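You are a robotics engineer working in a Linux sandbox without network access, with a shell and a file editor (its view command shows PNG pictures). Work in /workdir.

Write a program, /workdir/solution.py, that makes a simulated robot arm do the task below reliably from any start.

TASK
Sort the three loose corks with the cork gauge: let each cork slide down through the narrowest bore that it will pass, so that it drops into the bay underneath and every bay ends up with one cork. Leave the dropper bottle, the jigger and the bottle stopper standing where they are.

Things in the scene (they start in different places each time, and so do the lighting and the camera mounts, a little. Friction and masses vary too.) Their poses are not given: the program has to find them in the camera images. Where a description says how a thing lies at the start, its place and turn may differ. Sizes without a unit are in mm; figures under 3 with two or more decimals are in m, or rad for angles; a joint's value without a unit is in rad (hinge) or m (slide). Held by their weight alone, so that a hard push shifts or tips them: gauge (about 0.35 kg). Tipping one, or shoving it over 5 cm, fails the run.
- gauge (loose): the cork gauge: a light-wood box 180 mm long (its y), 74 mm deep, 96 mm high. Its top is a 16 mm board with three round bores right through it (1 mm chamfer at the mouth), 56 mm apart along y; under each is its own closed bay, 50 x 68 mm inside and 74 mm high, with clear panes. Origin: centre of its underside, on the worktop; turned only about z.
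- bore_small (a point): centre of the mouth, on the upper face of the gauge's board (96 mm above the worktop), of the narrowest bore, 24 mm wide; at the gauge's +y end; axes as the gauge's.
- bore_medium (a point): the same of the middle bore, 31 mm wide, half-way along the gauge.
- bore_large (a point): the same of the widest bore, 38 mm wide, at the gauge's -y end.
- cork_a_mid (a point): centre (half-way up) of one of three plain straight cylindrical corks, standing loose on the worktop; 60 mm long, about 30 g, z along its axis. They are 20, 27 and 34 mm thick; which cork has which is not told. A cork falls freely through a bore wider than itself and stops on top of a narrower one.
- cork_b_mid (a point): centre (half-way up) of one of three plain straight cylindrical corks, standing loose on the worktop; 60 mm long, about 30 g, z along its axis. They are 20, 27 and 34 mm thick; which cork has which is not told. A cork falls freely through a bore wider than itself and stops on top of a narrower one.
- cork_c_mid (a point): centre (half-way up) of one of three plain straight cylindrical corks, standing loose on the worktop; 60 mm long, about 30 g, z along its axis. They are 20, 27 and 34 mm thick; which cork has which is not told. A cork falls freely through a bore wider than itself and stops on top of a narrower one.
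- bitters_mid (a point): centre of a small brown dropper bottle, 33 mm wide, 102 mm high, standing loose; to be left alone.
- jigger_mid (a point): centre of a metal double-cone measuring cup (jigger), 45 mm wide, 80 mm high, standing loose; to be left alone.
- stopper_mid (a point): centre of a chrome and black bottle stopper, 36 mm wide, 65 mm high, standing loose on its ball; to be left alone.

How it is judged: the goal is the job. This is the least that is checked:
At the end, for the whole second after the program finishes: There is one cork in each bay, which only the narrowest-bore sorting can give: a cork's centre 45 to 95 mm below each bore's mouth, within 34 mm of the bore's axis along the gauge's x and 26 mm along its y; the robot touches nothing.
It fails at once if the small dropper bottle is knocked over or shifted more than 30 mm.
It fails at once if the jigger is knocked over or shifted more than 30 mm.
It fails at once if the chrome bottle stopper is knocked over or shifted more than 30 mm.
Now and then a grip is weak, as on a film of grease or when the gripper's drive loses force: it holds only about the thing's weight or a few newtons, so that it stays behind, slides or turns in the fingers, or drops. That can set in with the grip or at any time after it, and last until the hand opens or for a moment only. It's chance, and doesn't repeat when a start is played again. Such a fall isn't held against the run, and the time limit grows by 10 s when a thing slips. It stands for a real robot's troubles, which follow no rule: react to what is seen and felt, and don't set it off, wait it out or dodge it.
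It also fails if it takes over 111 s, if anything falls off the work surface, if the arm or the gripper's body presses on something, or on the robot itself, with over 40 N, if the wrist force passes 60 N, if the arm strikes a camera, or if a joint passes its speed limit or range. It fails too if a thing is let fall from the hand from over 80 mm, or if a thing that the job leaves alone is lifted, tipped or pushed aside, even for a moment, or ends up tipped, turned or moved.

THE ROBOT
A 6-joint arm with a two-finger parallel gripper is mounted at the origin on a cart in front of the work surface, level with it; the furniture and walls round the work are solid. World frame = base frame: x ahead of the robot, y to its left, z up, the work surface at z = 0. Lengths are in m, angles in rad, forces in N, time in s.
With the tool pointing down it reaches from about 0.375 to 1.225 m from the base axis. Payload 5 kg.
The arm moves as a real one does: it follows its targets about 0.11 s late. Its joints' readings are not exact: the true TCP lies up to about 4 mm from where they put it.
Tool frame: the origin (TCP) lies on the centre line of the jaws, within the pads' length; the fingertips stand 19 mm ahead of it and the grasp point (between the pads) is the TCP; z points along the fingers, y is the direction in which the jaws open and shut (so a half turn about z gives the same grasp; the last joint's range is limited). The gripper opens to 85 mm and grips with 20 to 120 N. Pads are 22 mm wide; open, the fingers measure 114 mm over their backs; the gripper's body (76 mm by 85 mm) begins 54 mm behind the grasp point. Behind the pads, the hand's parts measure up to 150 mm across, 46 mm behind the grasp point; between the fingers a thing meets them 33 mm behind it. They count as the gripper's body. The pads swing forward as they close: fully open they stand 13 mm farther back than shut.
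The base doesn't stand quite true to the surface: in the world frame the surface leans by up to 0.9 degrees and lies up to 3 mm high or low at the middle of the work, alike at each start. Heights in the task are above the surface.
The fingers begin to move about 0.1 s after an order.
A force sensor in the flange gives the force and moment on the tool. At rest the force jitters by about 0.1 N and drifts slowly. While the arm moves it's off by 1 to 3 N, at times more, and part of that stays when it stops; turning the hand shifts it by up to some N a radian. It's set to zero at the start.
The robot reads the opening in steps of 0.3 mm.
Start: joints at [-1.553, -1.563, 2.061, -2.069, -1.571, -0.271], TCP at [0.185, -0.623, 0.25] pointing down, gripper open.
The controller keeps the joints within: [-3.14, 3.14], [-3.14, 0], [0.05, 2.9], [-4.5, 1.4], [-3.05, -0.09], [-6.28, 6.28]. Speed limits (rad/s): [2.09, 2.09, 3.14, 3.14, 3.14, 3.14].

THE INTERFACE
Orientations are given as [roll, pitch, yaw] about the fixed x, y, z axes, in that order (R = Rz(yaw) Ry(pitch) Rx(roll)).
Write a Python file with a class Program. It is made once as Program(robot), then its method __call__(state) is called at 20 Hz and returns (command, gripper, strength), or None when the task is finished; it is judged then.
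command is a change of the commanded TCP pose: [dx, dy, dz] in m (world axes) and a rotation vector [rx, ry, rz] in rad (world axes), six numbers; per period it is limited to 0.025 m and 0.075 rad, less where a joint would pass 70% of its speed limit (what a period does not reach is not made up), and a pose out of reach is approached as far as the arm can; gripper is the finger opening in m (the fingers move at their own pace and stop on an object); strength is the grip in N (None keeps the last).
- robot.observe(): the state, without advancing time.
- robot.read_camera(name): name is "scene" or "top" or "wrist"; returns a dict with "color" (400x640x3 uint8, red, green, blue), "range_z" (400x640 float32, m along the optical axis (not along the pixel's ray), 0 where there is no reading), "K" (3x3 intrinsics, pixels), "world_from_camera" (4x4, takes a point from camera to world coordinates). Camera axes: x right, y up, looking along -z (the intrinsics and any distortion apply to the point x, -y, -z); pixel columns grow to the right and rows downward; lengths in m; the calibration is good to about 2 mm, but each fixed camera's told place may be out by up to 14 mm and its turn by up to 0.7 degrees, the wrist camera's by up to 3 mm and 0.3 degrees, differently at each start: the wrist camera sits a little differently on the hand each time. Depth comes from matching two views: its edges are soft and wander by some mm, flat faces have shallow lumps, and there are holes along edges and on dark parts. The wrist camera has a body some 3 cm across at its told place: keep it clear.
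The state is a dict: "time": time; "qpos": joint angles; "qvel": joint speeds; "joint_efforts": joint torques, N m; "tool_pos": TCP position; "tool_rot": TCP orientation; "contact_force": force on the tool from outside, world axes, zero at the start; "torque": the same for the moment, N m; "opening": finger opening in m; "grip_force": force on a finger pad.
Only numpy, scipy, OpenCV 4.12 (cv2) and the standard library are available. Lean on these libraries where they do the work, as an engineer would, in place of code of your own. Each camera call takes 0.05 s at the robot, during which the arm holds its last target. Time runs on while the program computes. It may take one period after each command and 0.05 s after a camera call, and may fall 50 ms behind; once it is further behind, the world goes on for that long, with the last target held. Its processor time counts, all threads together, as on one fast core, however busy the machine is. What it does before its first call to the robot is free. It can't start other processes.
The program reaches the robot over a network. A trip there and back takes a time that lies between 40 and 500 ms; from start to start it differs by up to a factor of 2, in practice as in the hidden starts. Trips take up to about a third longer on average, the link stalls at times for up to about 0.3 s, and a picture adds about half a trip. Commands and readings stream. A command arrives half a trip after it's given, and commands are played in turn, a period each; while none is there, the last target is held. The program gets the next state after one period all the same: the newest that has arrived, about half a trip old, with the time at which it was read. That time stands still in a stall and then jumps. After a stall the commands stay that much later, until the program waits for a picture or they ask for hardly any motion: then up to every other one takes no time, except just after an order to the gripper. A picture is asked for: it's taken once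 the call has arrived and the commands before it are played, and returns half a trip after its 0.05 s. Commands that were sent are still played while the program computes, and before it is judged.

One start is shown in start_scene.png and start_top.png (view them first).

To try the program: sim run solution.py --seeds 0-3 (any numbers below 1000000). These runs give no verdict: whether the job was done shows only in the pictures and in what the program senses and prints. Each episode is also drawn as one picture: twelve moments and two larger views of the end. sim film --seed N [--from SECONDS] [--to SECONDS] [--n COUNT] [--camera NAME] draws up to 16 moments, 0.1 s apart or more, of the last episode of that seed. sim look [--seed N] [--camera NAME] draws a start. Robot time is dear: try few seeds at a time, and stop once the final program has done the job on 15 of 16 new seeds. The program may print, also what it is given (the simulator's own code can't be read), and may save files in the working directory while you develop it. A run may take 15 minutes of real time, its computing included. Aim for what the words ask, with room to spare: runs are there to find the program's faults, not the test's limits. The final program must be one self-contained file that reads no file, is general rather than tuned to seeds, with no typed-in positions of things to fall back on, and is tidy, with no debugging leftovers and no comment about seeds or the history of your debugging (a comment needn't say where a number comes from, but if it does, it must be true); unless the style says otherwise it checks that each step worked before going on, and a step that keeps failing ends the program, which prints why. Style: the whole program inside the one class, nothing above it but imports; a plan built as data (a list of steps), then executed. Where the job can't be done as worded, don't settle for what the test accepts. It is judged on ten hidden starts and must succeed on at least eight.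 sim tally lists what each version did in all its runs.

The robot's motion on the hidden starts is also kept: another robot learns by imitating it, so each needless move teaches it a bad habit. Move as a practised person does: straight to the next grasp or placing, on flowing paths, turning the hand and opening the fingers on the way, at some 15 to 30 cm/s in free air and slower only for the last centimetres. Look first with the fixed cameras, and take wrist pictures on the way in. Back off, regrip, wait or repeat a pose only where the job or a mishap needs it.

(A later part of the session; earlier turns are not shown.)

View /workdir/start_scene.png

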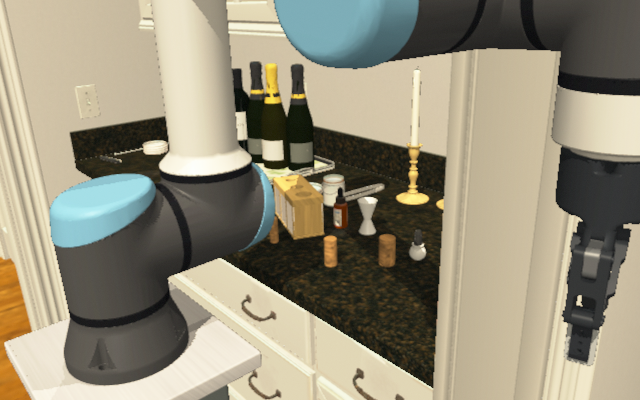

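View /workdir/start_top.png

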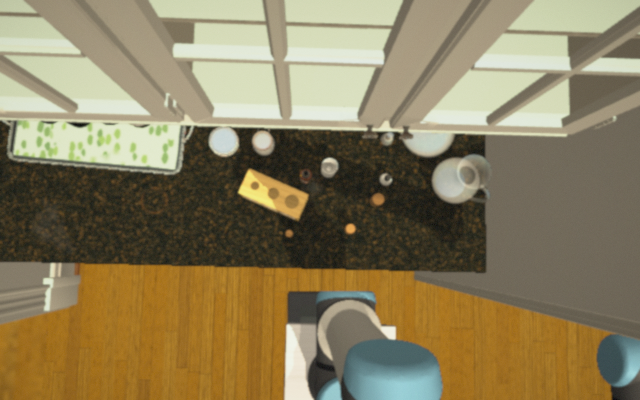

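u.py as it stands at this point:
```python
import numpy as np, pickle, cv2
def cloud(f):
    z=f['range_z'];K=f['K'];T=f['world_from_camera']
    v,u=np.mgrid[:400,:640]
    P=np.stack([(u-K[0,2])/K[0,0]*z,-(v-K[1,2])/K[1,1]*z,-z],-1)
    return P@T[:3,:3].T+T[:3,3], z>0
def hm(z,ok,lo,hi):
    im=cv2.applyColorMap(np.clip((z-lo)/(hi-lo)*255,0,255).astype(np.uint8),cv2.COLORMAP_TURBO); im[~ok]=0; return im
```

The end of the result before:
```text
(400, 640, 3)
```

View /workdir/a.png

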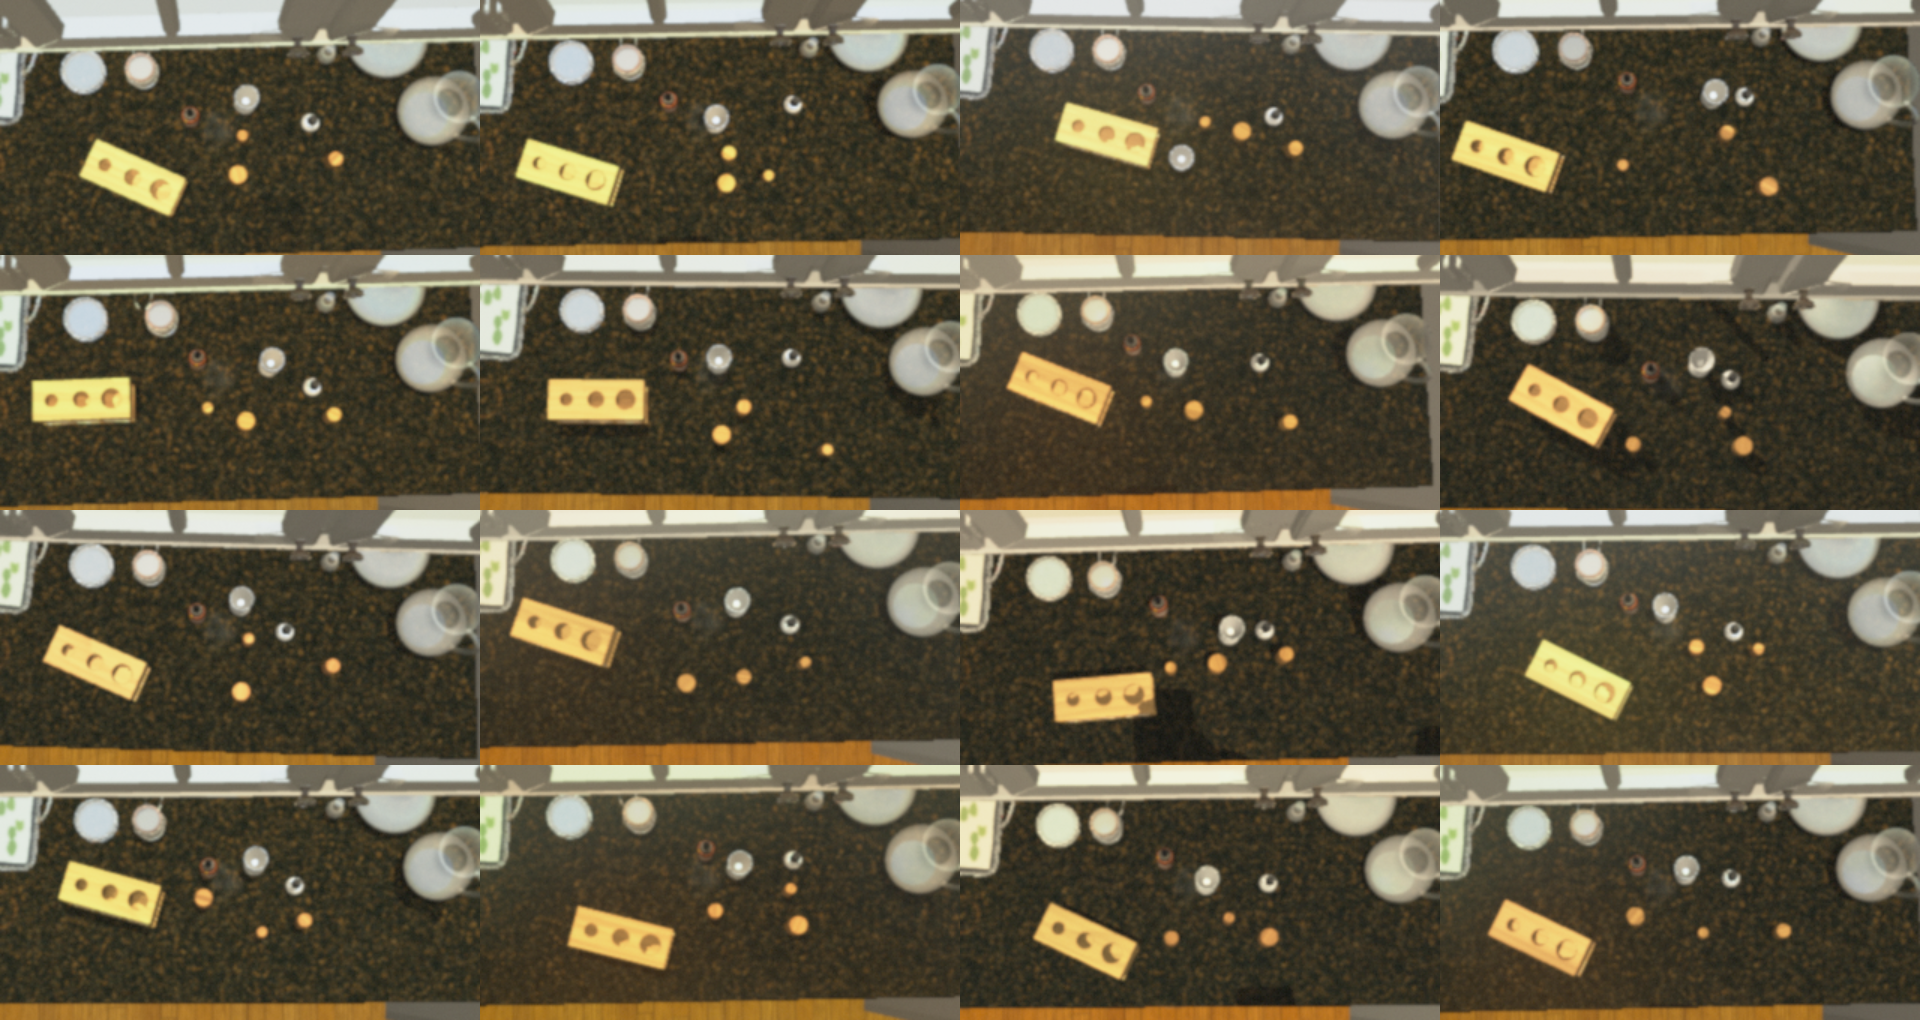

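```bash
cd /workdir; cat > probe.py <<'E'
import numpy as np, cv2, pickle, os
from scipy import ndimage
from scipy.spatial.transform import Rotation, Slerp
class Program:
    def __init__(s, robot):
        s.robot=robot; s.state=robot.observe(); s.pos=s.state['tool_pos'].copy(); s.rot=Rotation.from_euler('xyz',s.state['tool_rot'])
        s.grip=.085; s.log=[]; s.pics=[]; s.run=s.main()
    def __call__(s,st):
        s.state=st; s.log.append((st,s.pos.copy(),s.grip)); return next(s.run,None)
    def cloud(s,f):
        z=f['range_z'];K=f['K'];T=f['world_from_camera']
        v,u=np.mgrid[:400,:640]
        P=np.stack([(u-K[0,2])/K[0,0]*z,-(v-K[1,2])/K[1,1]*z,-z],-1)
        return P@T[:3,:3].T+T[:3,3], z>0
    def pic(s,n,tag):
        f=s.robot.read_camera(n); s.pics.append((tag,f,s.robot.observe(),s.pos.copy(),s.rot.as_matrix())); return f
    def move(s,pts,yaw=None,v=.25):
        pts=[s.pos]+[np.array(p,float) for p in pts]; P=np.array(pts)
        for _ in range(4):
            if len(P)>2: P=np.vstack([P[:1],np.stack([.75*P[:-1]+.25*P[1:],.25*P[:-1]+.75*P[1:]],1).reshape(-1,3),P[-1:]])
        L=np.r_[0,np.cumsum(np.linalg.norm(np.diff(P,axis=0),axis=1))]
        r1=s.rot if yaw is None else Rotation.from_euler('xyz',[np.pi,0,yaw])
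        sl=Slerp([0,1],Rotation.concatenate([s.rot,r1]))
        n=int(max(L[-1]/v*1.5,.6,(r1*s.rot.inv()).magnitude()*1.5)/.05)
        for t in np.linspace(0,1,n+1)[1:]:
            u=min(1,3*t*t-2*t**3); p=np.array([np.interp(u*L[-1],L,P[:,k]) for k in range(3)]); r=sl(u)
            c=np.r_[p-s.pos,(r*s.rot.inv()).as_rotvec()]; s.pos,s.rot=p,r
            yield c,s.grip,20
    def wait(s,n):
        for _ in range(n): yield np.zeros(6),s.grip,20
    def things(s,f):
        P,ok=s.cloud(f); hsv=cv2.cvtColor(f['color'],cv2.COLOR_RGB2HSV)
        m=ok&(P[...,0]>.33)&(P[...,0]<.6)&(abs(P[...,1]-.15)<.4)&(abs(P[...,2])<.03)
        Q=P[m]; k=np.ones(len(Q),bool)
        for t in (.01,.005,.004):
            c=np.linalg.lstsq(np.c_[Q[k,:2],np.ones(k.sum())],Q[k,2],rcond=None)[0]; k=abs(Q[:,:2]@c[:2]+c[2]-Q[:,2])<t
        h=P[...,2]-P[...,:2]@c[:2]-c[2]; print('plane',c)
        warm=ok&(hsv[...,1]>70)&(hsv[...,2]>110)&(hsv[...,0]<35)&(P[...,0]>.32)
        out=[]
        for lo,hi in((.05,.07),(.086,.106)):
            lab,n=ndimage.label(warm&(h>lo)&(h<hi)); o=[]
            for i in range(1,n+1):
                if (lab==i).sum()>12: o.append(P[lab==i])
            out.append(sorted(o,key=len)[::-1])
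        return out
    def main(s):
        f=s.pic('top','top'); s.pic('scene','scene'); corks,g=s.things(f); g=g[0]
        (gx,gy),(a,b),an=cv2.minAreaRect(g[:,:2].astype(np.float32)); an=np.radians(an)+(np.pi/2 if b>a else 0)
        ax=np.array([np.cos(an),np.sin(an)]); ax*=np.sign(ax[1])
        c=corks[0].mean(0); print(c,[len(x) for x in corks],gx,gy,ax)
        s.grip=.06
        yield from s.move([(.10,-.60,.25),(.10,-.33,.25),(.27,-.22,.23),(c[0],c[1],.19),(c[0],c[1],.14)],0)
        f=s.pic('wrist','hover'); cs,_=s.things(f)
        c2=min([np.median(x,0) for x in cs if len(x)>200],key=lambda p:np.linalg.norm(p-c)); off=c2-c; print('off',off); c=c2
        yield from s.wait(6); s.pic('wrist','hover_rest')
        yield from s.move([c+(0,0,-.004)],v=.12)
        s.pic('wrist','pre')
        s.grip=0; yield from s.wait(25)
        s.pic('wrist','held')
        yield from s.move([c+(0,0,.1)]); s.pic('wrist','lifted')
        b=np.r_[np.array([gx,gy])-.056*ax+off[:2],c[2]+.036+.056+.025]
        yield from s.move([s.pos+(0,0,.03),b+(0,0,.01),b],0); s.pic('wrist','bore0')
        yield from s.wait(6); s.pic('wrist','bore0_rest')
        yield from s.move([b+(-.035,0,0)],0); s.pic('wrist','bore_back')
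        yield from s.move([b],1.2); s.pic('wrist','bore_yaw'); s.pic('top','top2')
        yield from s.move([b+np.r_[.112*ax,0]],.3); s.pic('wrist','bore_small')
        pickle.dump((s.pics,s.log),open('/workdir/d/probe_%.3f.pkl'%gy,'wb'))
E
sim run probe.py --seeds 0,3; ls d pics
```

```text
seed 0: ran (19.17 s)
  peaks (forces smoothed over 0.04 s; joint_speed as a share of its limit): {'wrist_N': 2.04, 'joint_speed': 0.38}
  printed:
    plane [0.00015243 0.00865915 0.00607425]
    [0.51763883 0.0648517  0.06527995] [82, 40, 38, 26, 17, 14] 0.44282659888267517 0.2957395017147064 [0.48741692 0.87316937]
    plane [-0.00408746  0.01693627  0.00253658]
    off [-0.01085144  0.00357683 -0.0039308 ]
seed 3: ran (20.03 s, 0.05 s of it while the program computed)
  peaks (forces smoothed over 0.04 s; joint_speed as a share of its limit): {'wrist_N': 2.41, 'joint_speed': 0.39}
  printed:
    plane [ 0.00062772 -0.00080009  0.0085461 ]
    [ 0.4818062  -0.13642769  0.06656375] [82, 27, 22, 15] 0.397770494222641 0.30863454937934875 [0.12935721 0.99159806]
    plane [-0.00203236  0.01706271  0.00344142]
    off [ 0.00178937  0.01355341 -0.0064057 ]
seed 0 drawn, picture: /workdir/pics/film_6_0.png
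seed 3 drawn, picture: /workdir/pics/film_6_3.png
2 run
d:
cap0.pkl
cap1.pkl
cap2.pkl
cap3.pkl
probe_0.296.pkl
probe_0.309.pkl

pics:
film_6_0.png
film_6_3.png
look_1.png
look_10.png
look_11.png
look_12.png
look_13.png
look_14.png
look_15.png
look_16.png
look_2.png
look_3.png
look_4.png
look_5.png
look_6.png
look_7.png
look_8.png
look_9.png
```

```bash
cd /workdir; cat > v.py <<'E'
from u import *
import sys
for name,out in(('0.296','a'),('0.309','b')):
    pics,log=pickle.load(open(f'd/probe_{name}.pkl','rb'))
    I=[];
    for tag,f,st,p,R in pics:
        print(tag,st['time'],(st['tool_pos']-p).round(4),st['opening'],st['grip_force'],st['contact_force'].round(1))
        if tag in('hover','held','lifted','bore0','bore_yaw','bore_small'):
            P,ok=cloud(f); I+= [f['color'][...,::-1],hm(P[...,2],ok,0,.2)]
    cv2.imwrite(out+'.png',np.vstack([np.hstack(I[k:k+4]) for k in range(0,12,4)]))
    print([(round(s['time'],2),round(s['opening']*1e3,1),round(s['grip_force'])) for s,p,g in log if g==0][:26])
E
python3 v.py
```

View /workdir/a.png

View /workdir/b.png

View /workdir/pics/film_6_0.png

```text
top 0.2083 [-0. -0. -0.] 0.085408 0.0 [-0.   0.   0.1]
scene 0.4833 [ 0. -0.  0.] 0.085408 0.0 [ 0.1 -0.3 -0.3]
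hover 6.375 [-0.0001  0.      0.0001] 0.060112 0.0 [-11.   -5.2  -0.2]
hover_rest 6.9583 [ 0. -0.  0.] 0.060112 0.0 [-11.5  -5.3   0.2]
pre 8.2417 [-0.0001 -0.      0.0003] 0.060112 0.0 [-11.7  -5.5   0.6]
held 9.7833 [ 0.0001 -0.      0.0001] 0.031824 19.67969298362732 [-12.   -5.3   2.3]
lifted 10.6667 [ 0.0004 -0.0001 -0.001 ] 0.031824 19.885619580745697 [-10.8  -5.9   0.5]
bore0 12.35 [-0.0001 -0.0002  0.0004] 0.031824 19.887439012527466 [-11.2  -5.3  -0.4]
bore0_rest 12.9417 [-0. -0. -0.] 0.031824 19.887521266937256 [-11.5  -5.5   0.1]
bore_back 13.775 [ 0.0005  0.     -0.    ] 0.031824 19.88820254802704 [-11.3  -5.5  -0.2]
bore_yaw 15.825 [-0.0001 -0.     -0.    ] 0.031824 19.886121153831482 [-10.4 -17.2  -0.8]
top2 16.1083 [-0. -0. -0.] 0.031824 19.886351823806763 [-10.6 -17.3  -0.8]
bore_small 17.7917 [-0.0002 -0.0003 -0.    ] 0.031824 19.88319307565689 [-12.9  -8.6  -0.4]
[(8.29, 60.1, 0), (8.33, 60.1, 0), (8.39, 60.1, 0), (8.44, 60.1, 0), (8.49, 60.1, 0), (8.53, 56.6, 0), (8.59, 48.1, 0), (8.64, 40.5, 0), (8.69, 32.9, 0), (8.74, 31.8, 20), (8.79, 31.8, 20), (8.83, 31.8, 20), (8.89, 31.8, 20), (8.94, 31.8, 20), (8.98, 31.8, 20), (9.04, 31.8, 20), (9.09, 31.8, 20), (9.14, 31.8, 20), (9.19, 31.8, 20), (9.24, 31.8, 20), (9.28, 31.8, 20), (9.34, 31.8, 20), (9.39, 31.8, 20), (9.44, 31.8, 20), (9.45, 31.8, 20), (9.83, 31.8, 20)]
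top 0.225 [ 0. -0.  0.] 0.085408 0.0 [-0.2 -0.5 -0.3]
scene 0.55 [-0. -0.  0.] 0.085408 0.0 [0.6 0.1 0.1]
hover 5.575 [-0.0001  0.      0.0001] 0.060112 0.0 [-2.4  0.  -0. ]
hover_rest 6.25 [-0. -0.  0.] 0.060112 0.0 [-2.5 -0.3  0.2]
pre 7.7 [-0.0001  0.      0.0001] 0.060112 0.0 [-2.5 -0.1  0.1]
held 9.2667 [ 0.0001 -0.      0.0001] 0.031824 19.643262326717377 [-2.8  0.8  2.3]
lifted 10.2083 [ 0.0003 -0.0002 -0.0007] 0.031824 19.88679975271225 [-2.5  0.  -0.5]
bore0 13.05 [-0.0001 -0.0001  0.0001] 0.031824 19.887636601924896 [-2.2  0.  -0.7]
bore0_rest 13.675 [-0. -0. -0.] 0.031824 19.88812118768692 [-2.4 -0.1 -0.8]
bore_back 14.5583 [ 0.0003  0.     -0.    ] 0.031824 19.887860119342804 [-2.4  0.2 -1.3]
bore_yaw 16.6333 [-0.0001 -0.     -0.    ] 0.031824 19.885958433151245 [-4.3 -1.9 -0.7]
top2 16.9667 [-0.  0. -0.] 0.031824 19.885886013507843 [-4.3 -2.2 -1. ]
bore_small 18.65 [-0.0001 -0.0002 -0.    ] 0.031824 19.884210526943207 [-2.8 -0.3 -0.8]
[(7.73, 60.1, 0), (7.79, 60.1, 0), (7.85, 60.1, 0), (7.9, 60.1, 0), (7.95, 60.1, 0), (7.99, 59.6, 0), (8.05, 51.7, 0), (8.09, 45.7, 0), (8.15, 36.7, 0), (8.18, 32.1, 22), (8.23, 31.8, 20), (8.3, 31.8, 20), (8.35, 31.8, 20), (8.39, 31.8, 20), (8.44, 31.8, 20), (8.5, 31.8, 20), (8.55, 31.8, 20), (8.6, 31.8, 20), (8.64, 31.8, 20), (8.69, 31.8, 20), (8.74, 31.8, 20), (8.78, 31.8, 20), (8.85, 31.8, 20), (8.9, 31.8, 20), (8.95, 31.8, 20), (9.32, 31.8, 20)]
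```

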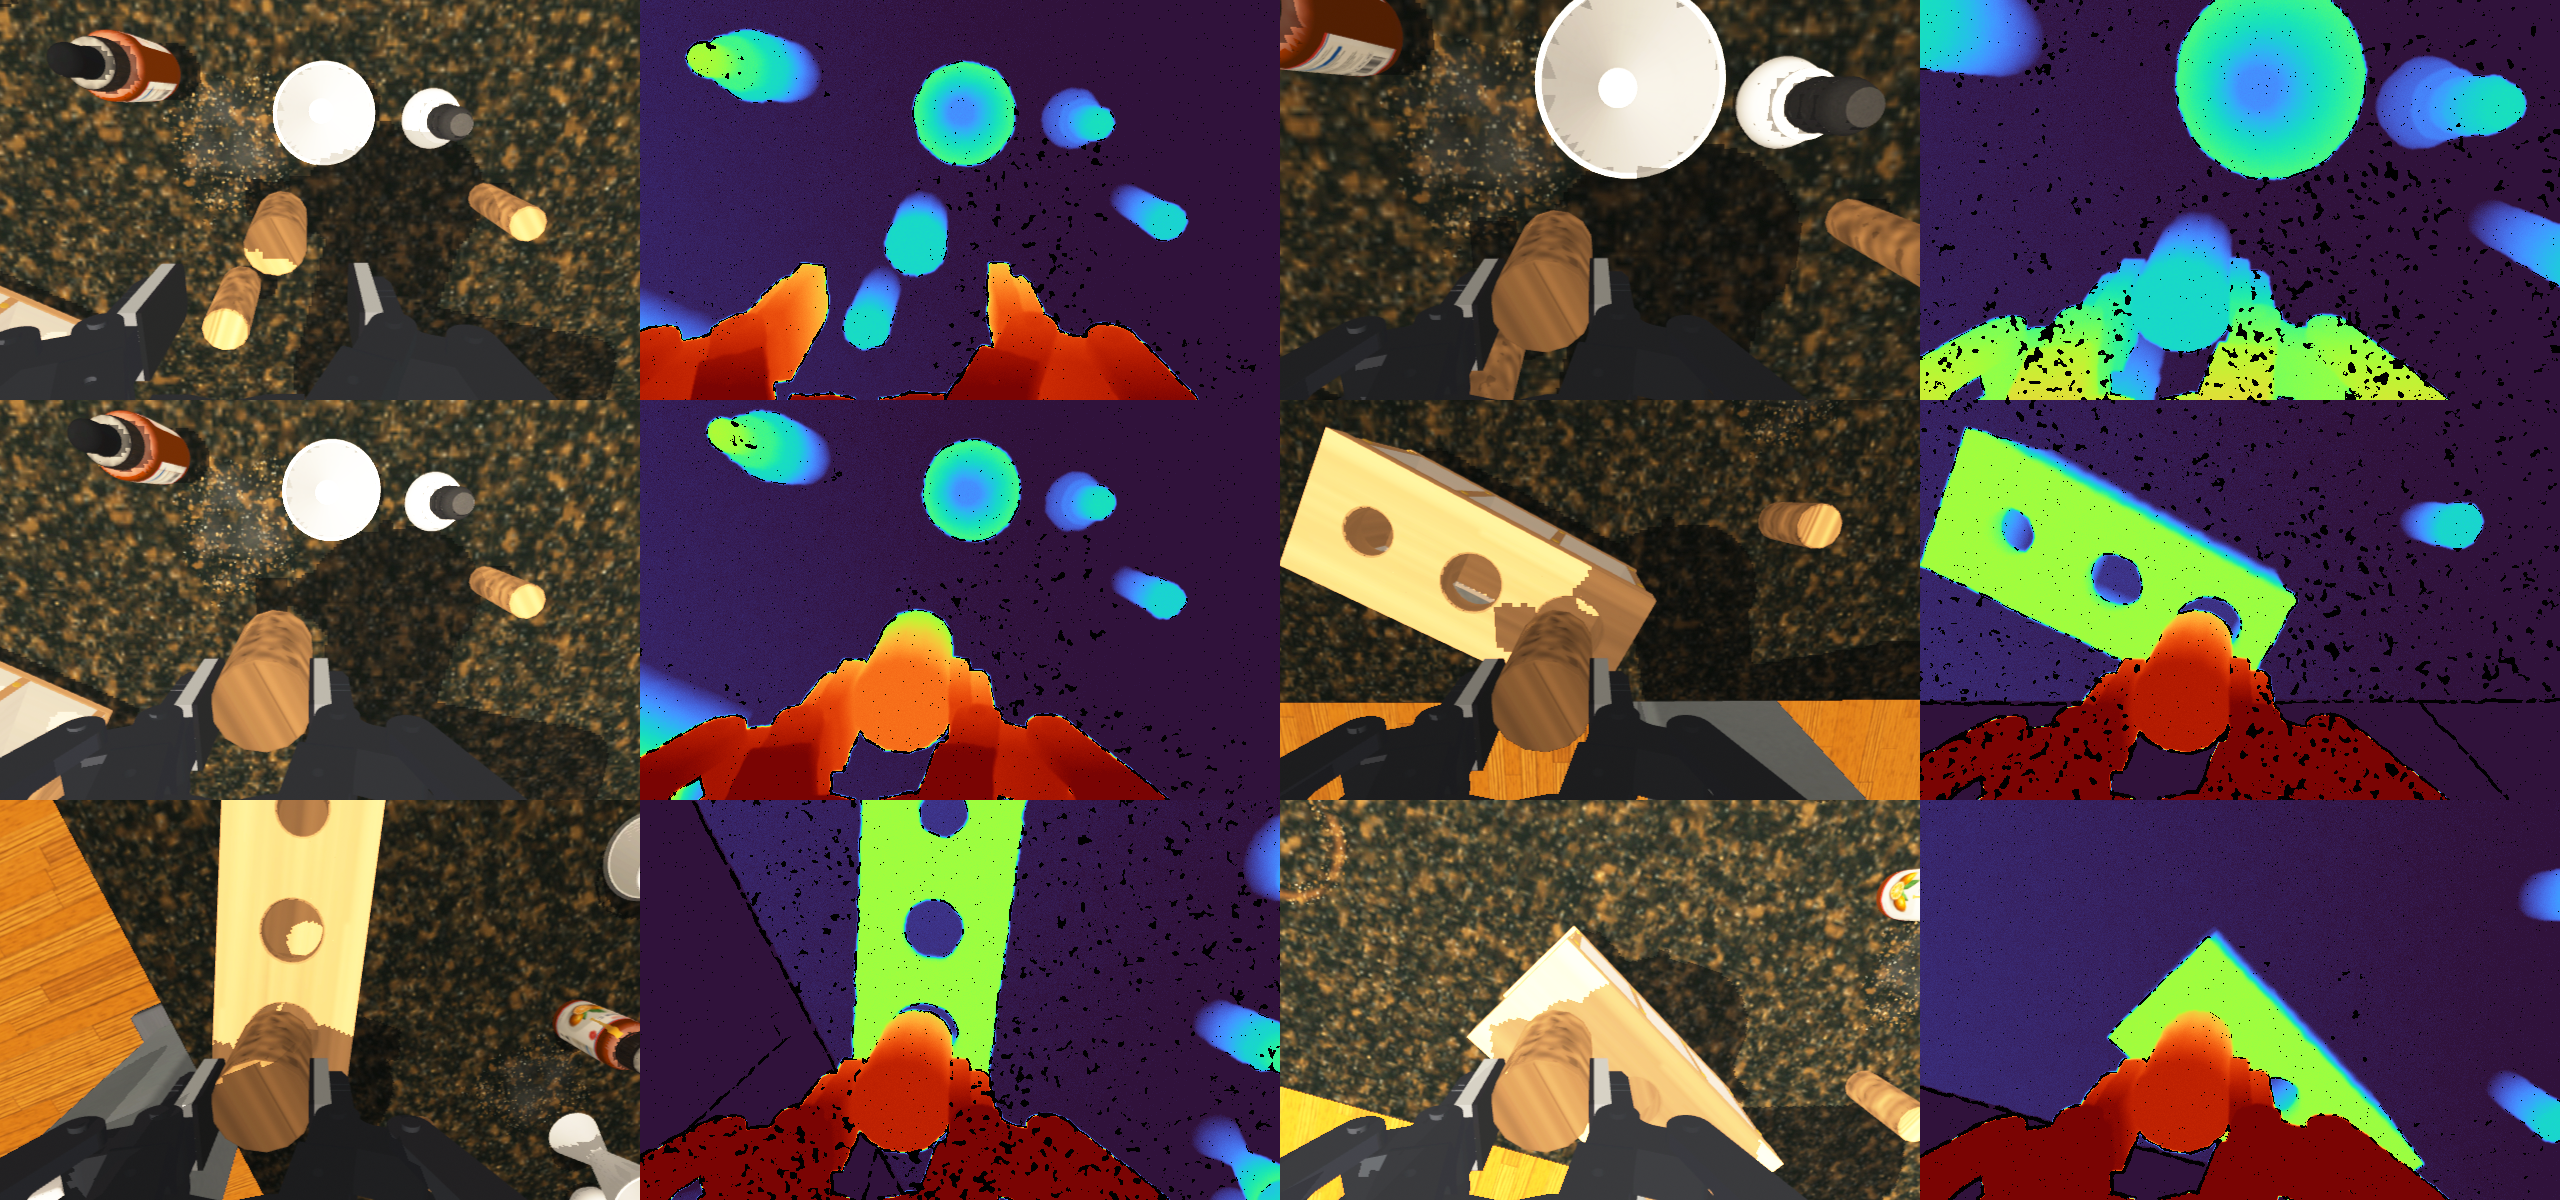

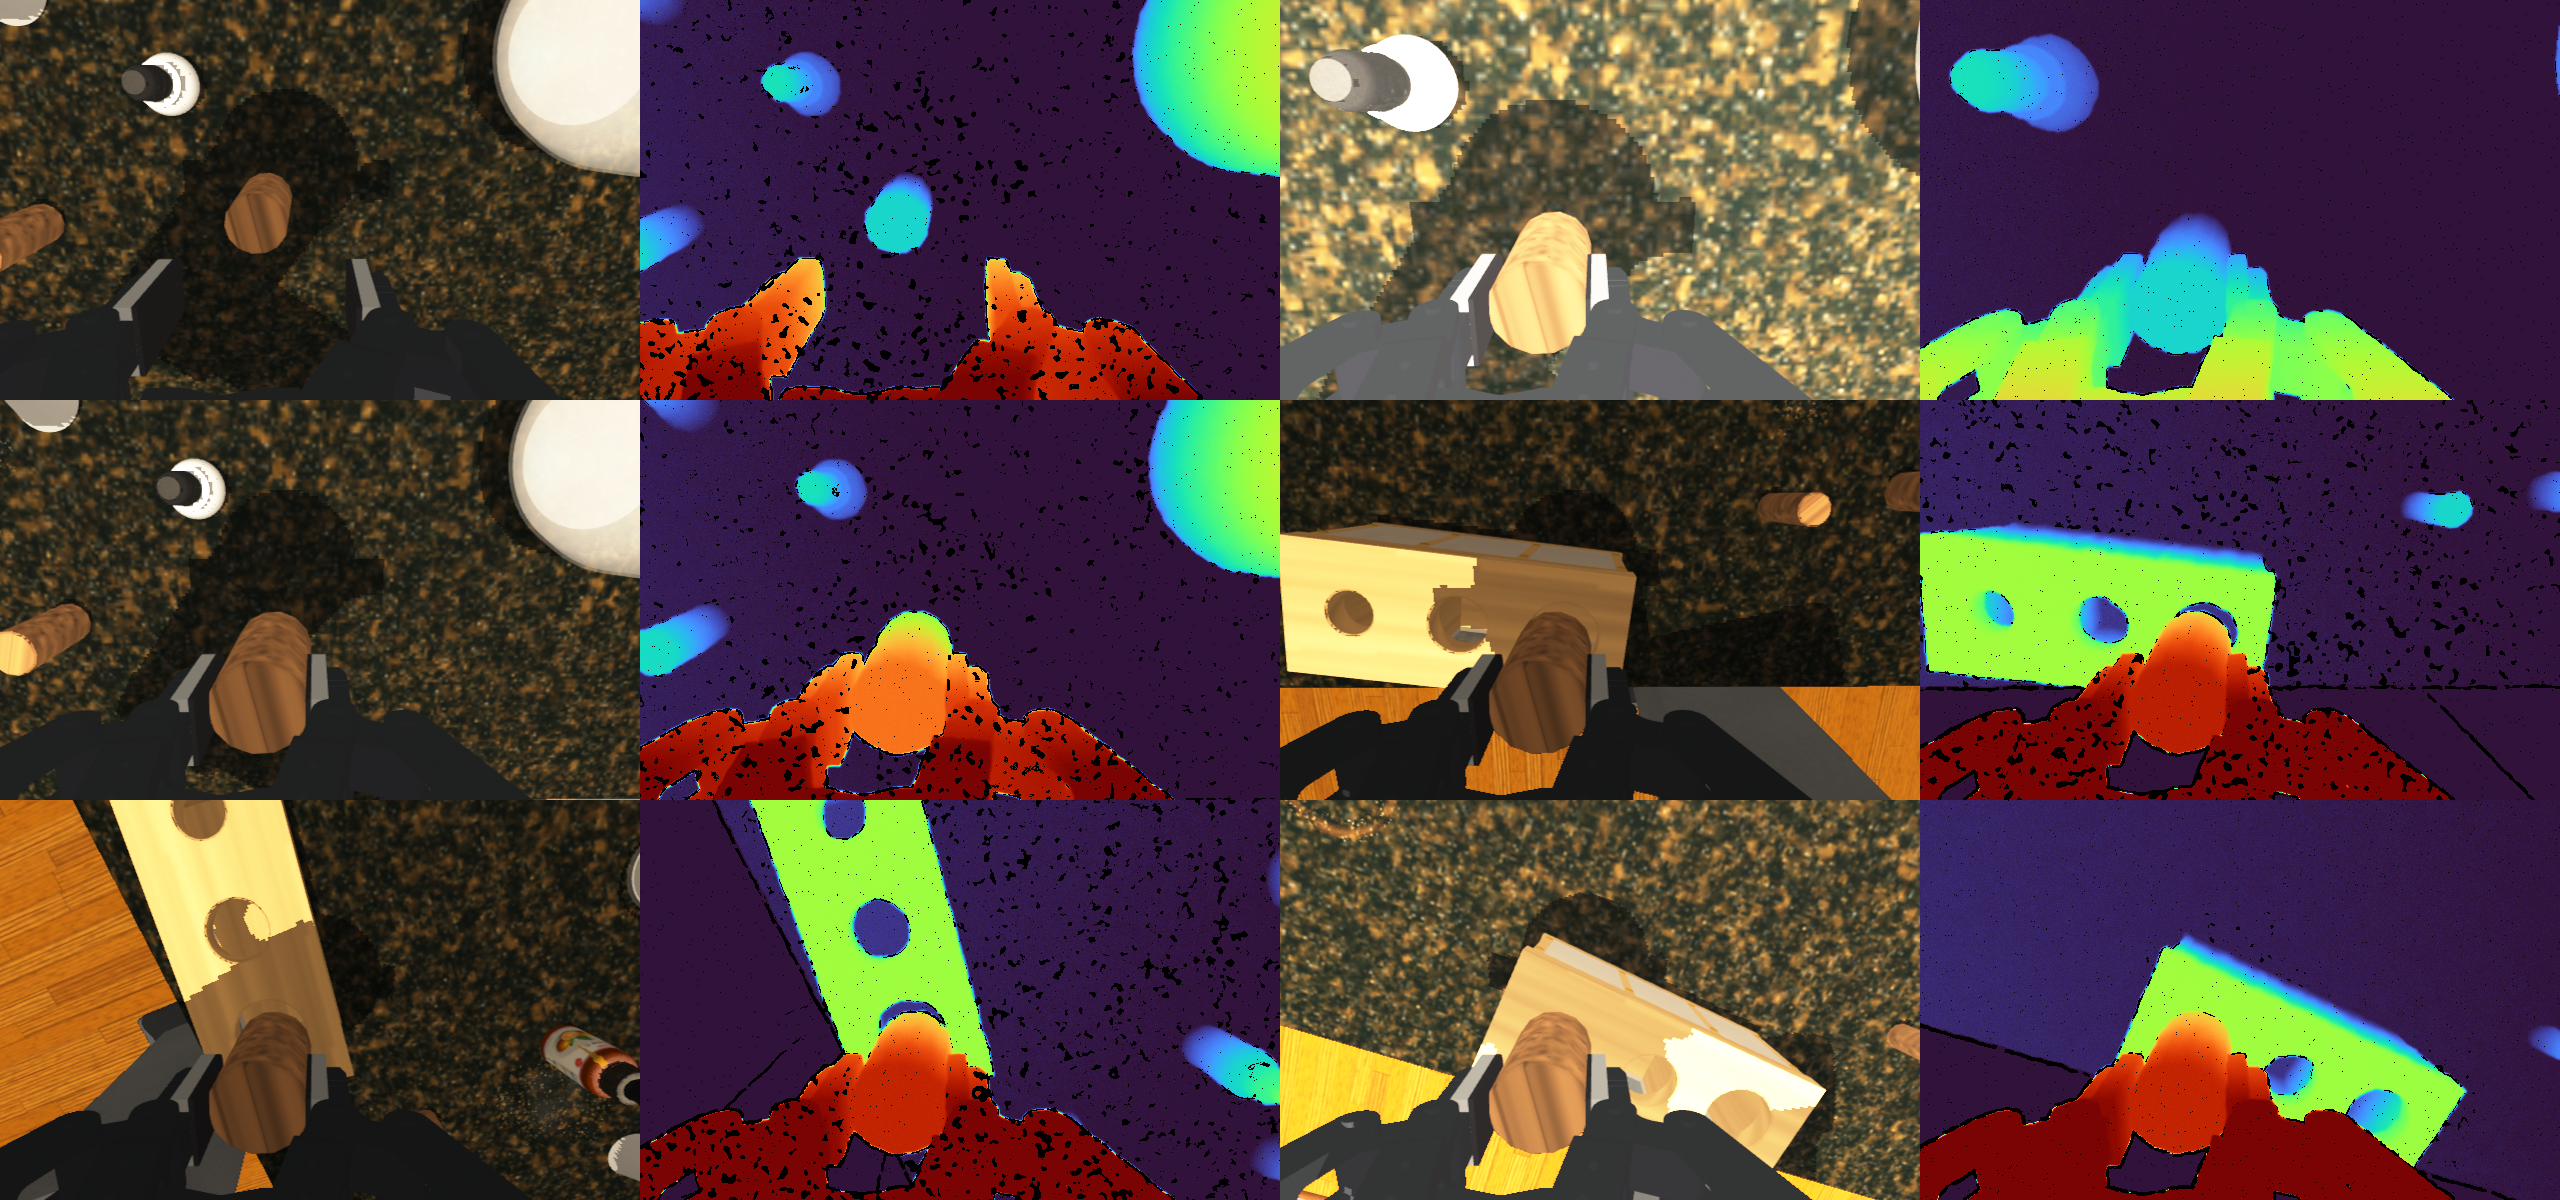

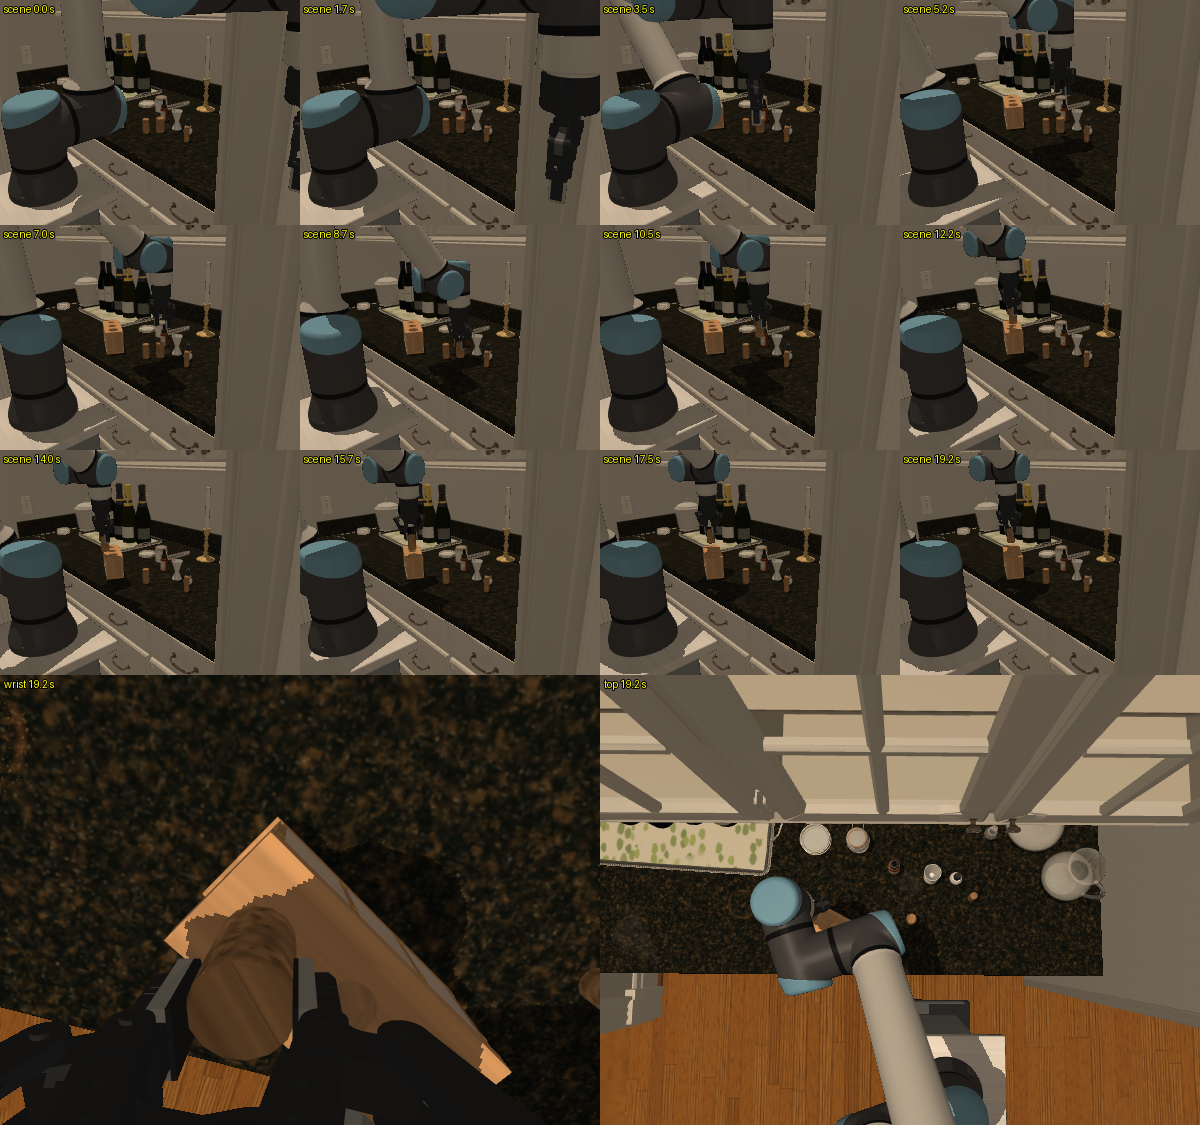

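```bash
cd /workdir; cat > v.py <<'E'
from u import *
I=[]
for name,tags in(('0.296',('bore0','bore0_rest')),('0.309',('bore_back','bore_yaw'))):
    pics,log=pickle.load(open(f'd/probe_{name}.pkl','rb'))
    for tag,f,st,p,R in pics:
        if tag in tags:
            P,ok=cloud(f); z=P[...,2]; h=np.median(z[ok&(abs(z-.103)<.008)])
            Q=P[ok&(abs(z-h)<.003)];c=np.linalg.lstsq(np.c_[Q[:,:2],np.ones(len(Q))],Q[:,2],rcond=None)[0];print(c,np.std(Q[:,:2]@c[:2]+c[2]-Q[:,2]))
            z=z-P[...,:2]@c[:2]-c[2]
            im=cv2.resize(f['color'][:,:420,::-1],None,fx=2.4,fy=2.4,interpolation=cv2.INTER_CUBIC)
            for m,col in((ok&(abs(z)<.002),(0,0,255)),(ok&(z>.01),(255,0,0)),(ok&(z<-.008),(0,255,0))):
                m=cv2.morphologyEx(m.astype(np.uint8),cv2.MORPH_CLOSE,np.ones((3,3)))
                m=cv2.resize(m[:,:420],None,fx=2.4,fy=2.4,interpolation=cv2.INTER_NEAREST_EXACT)
                cs,_=cv2.findContours(m,cv2.RETR_LIST,cv2.CHAIN_APPROX_NONE);cv2.drawContours(im,[c_ for c_ in cs if len(c_)>80],-1,col,1)
            I.append(im)
cv2.imwrite('a.png',np.vstack([np.hstack(I[:2]),np.hstack(I[2:])]))
E
python3 v.py
```

View /workdir/a.png

```text
[-0.00534555  0.01364279  0.09723303] 0.0007390160791271617
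[-0.00577833  0.01376607  0.09741581] 0.0007385748233881978
[-0.00598221  0.01151194  0.09782685] 0.0007336676910132597
[-0.00783977  0.00886646  0.09956082] 0.0007233206263021754
```

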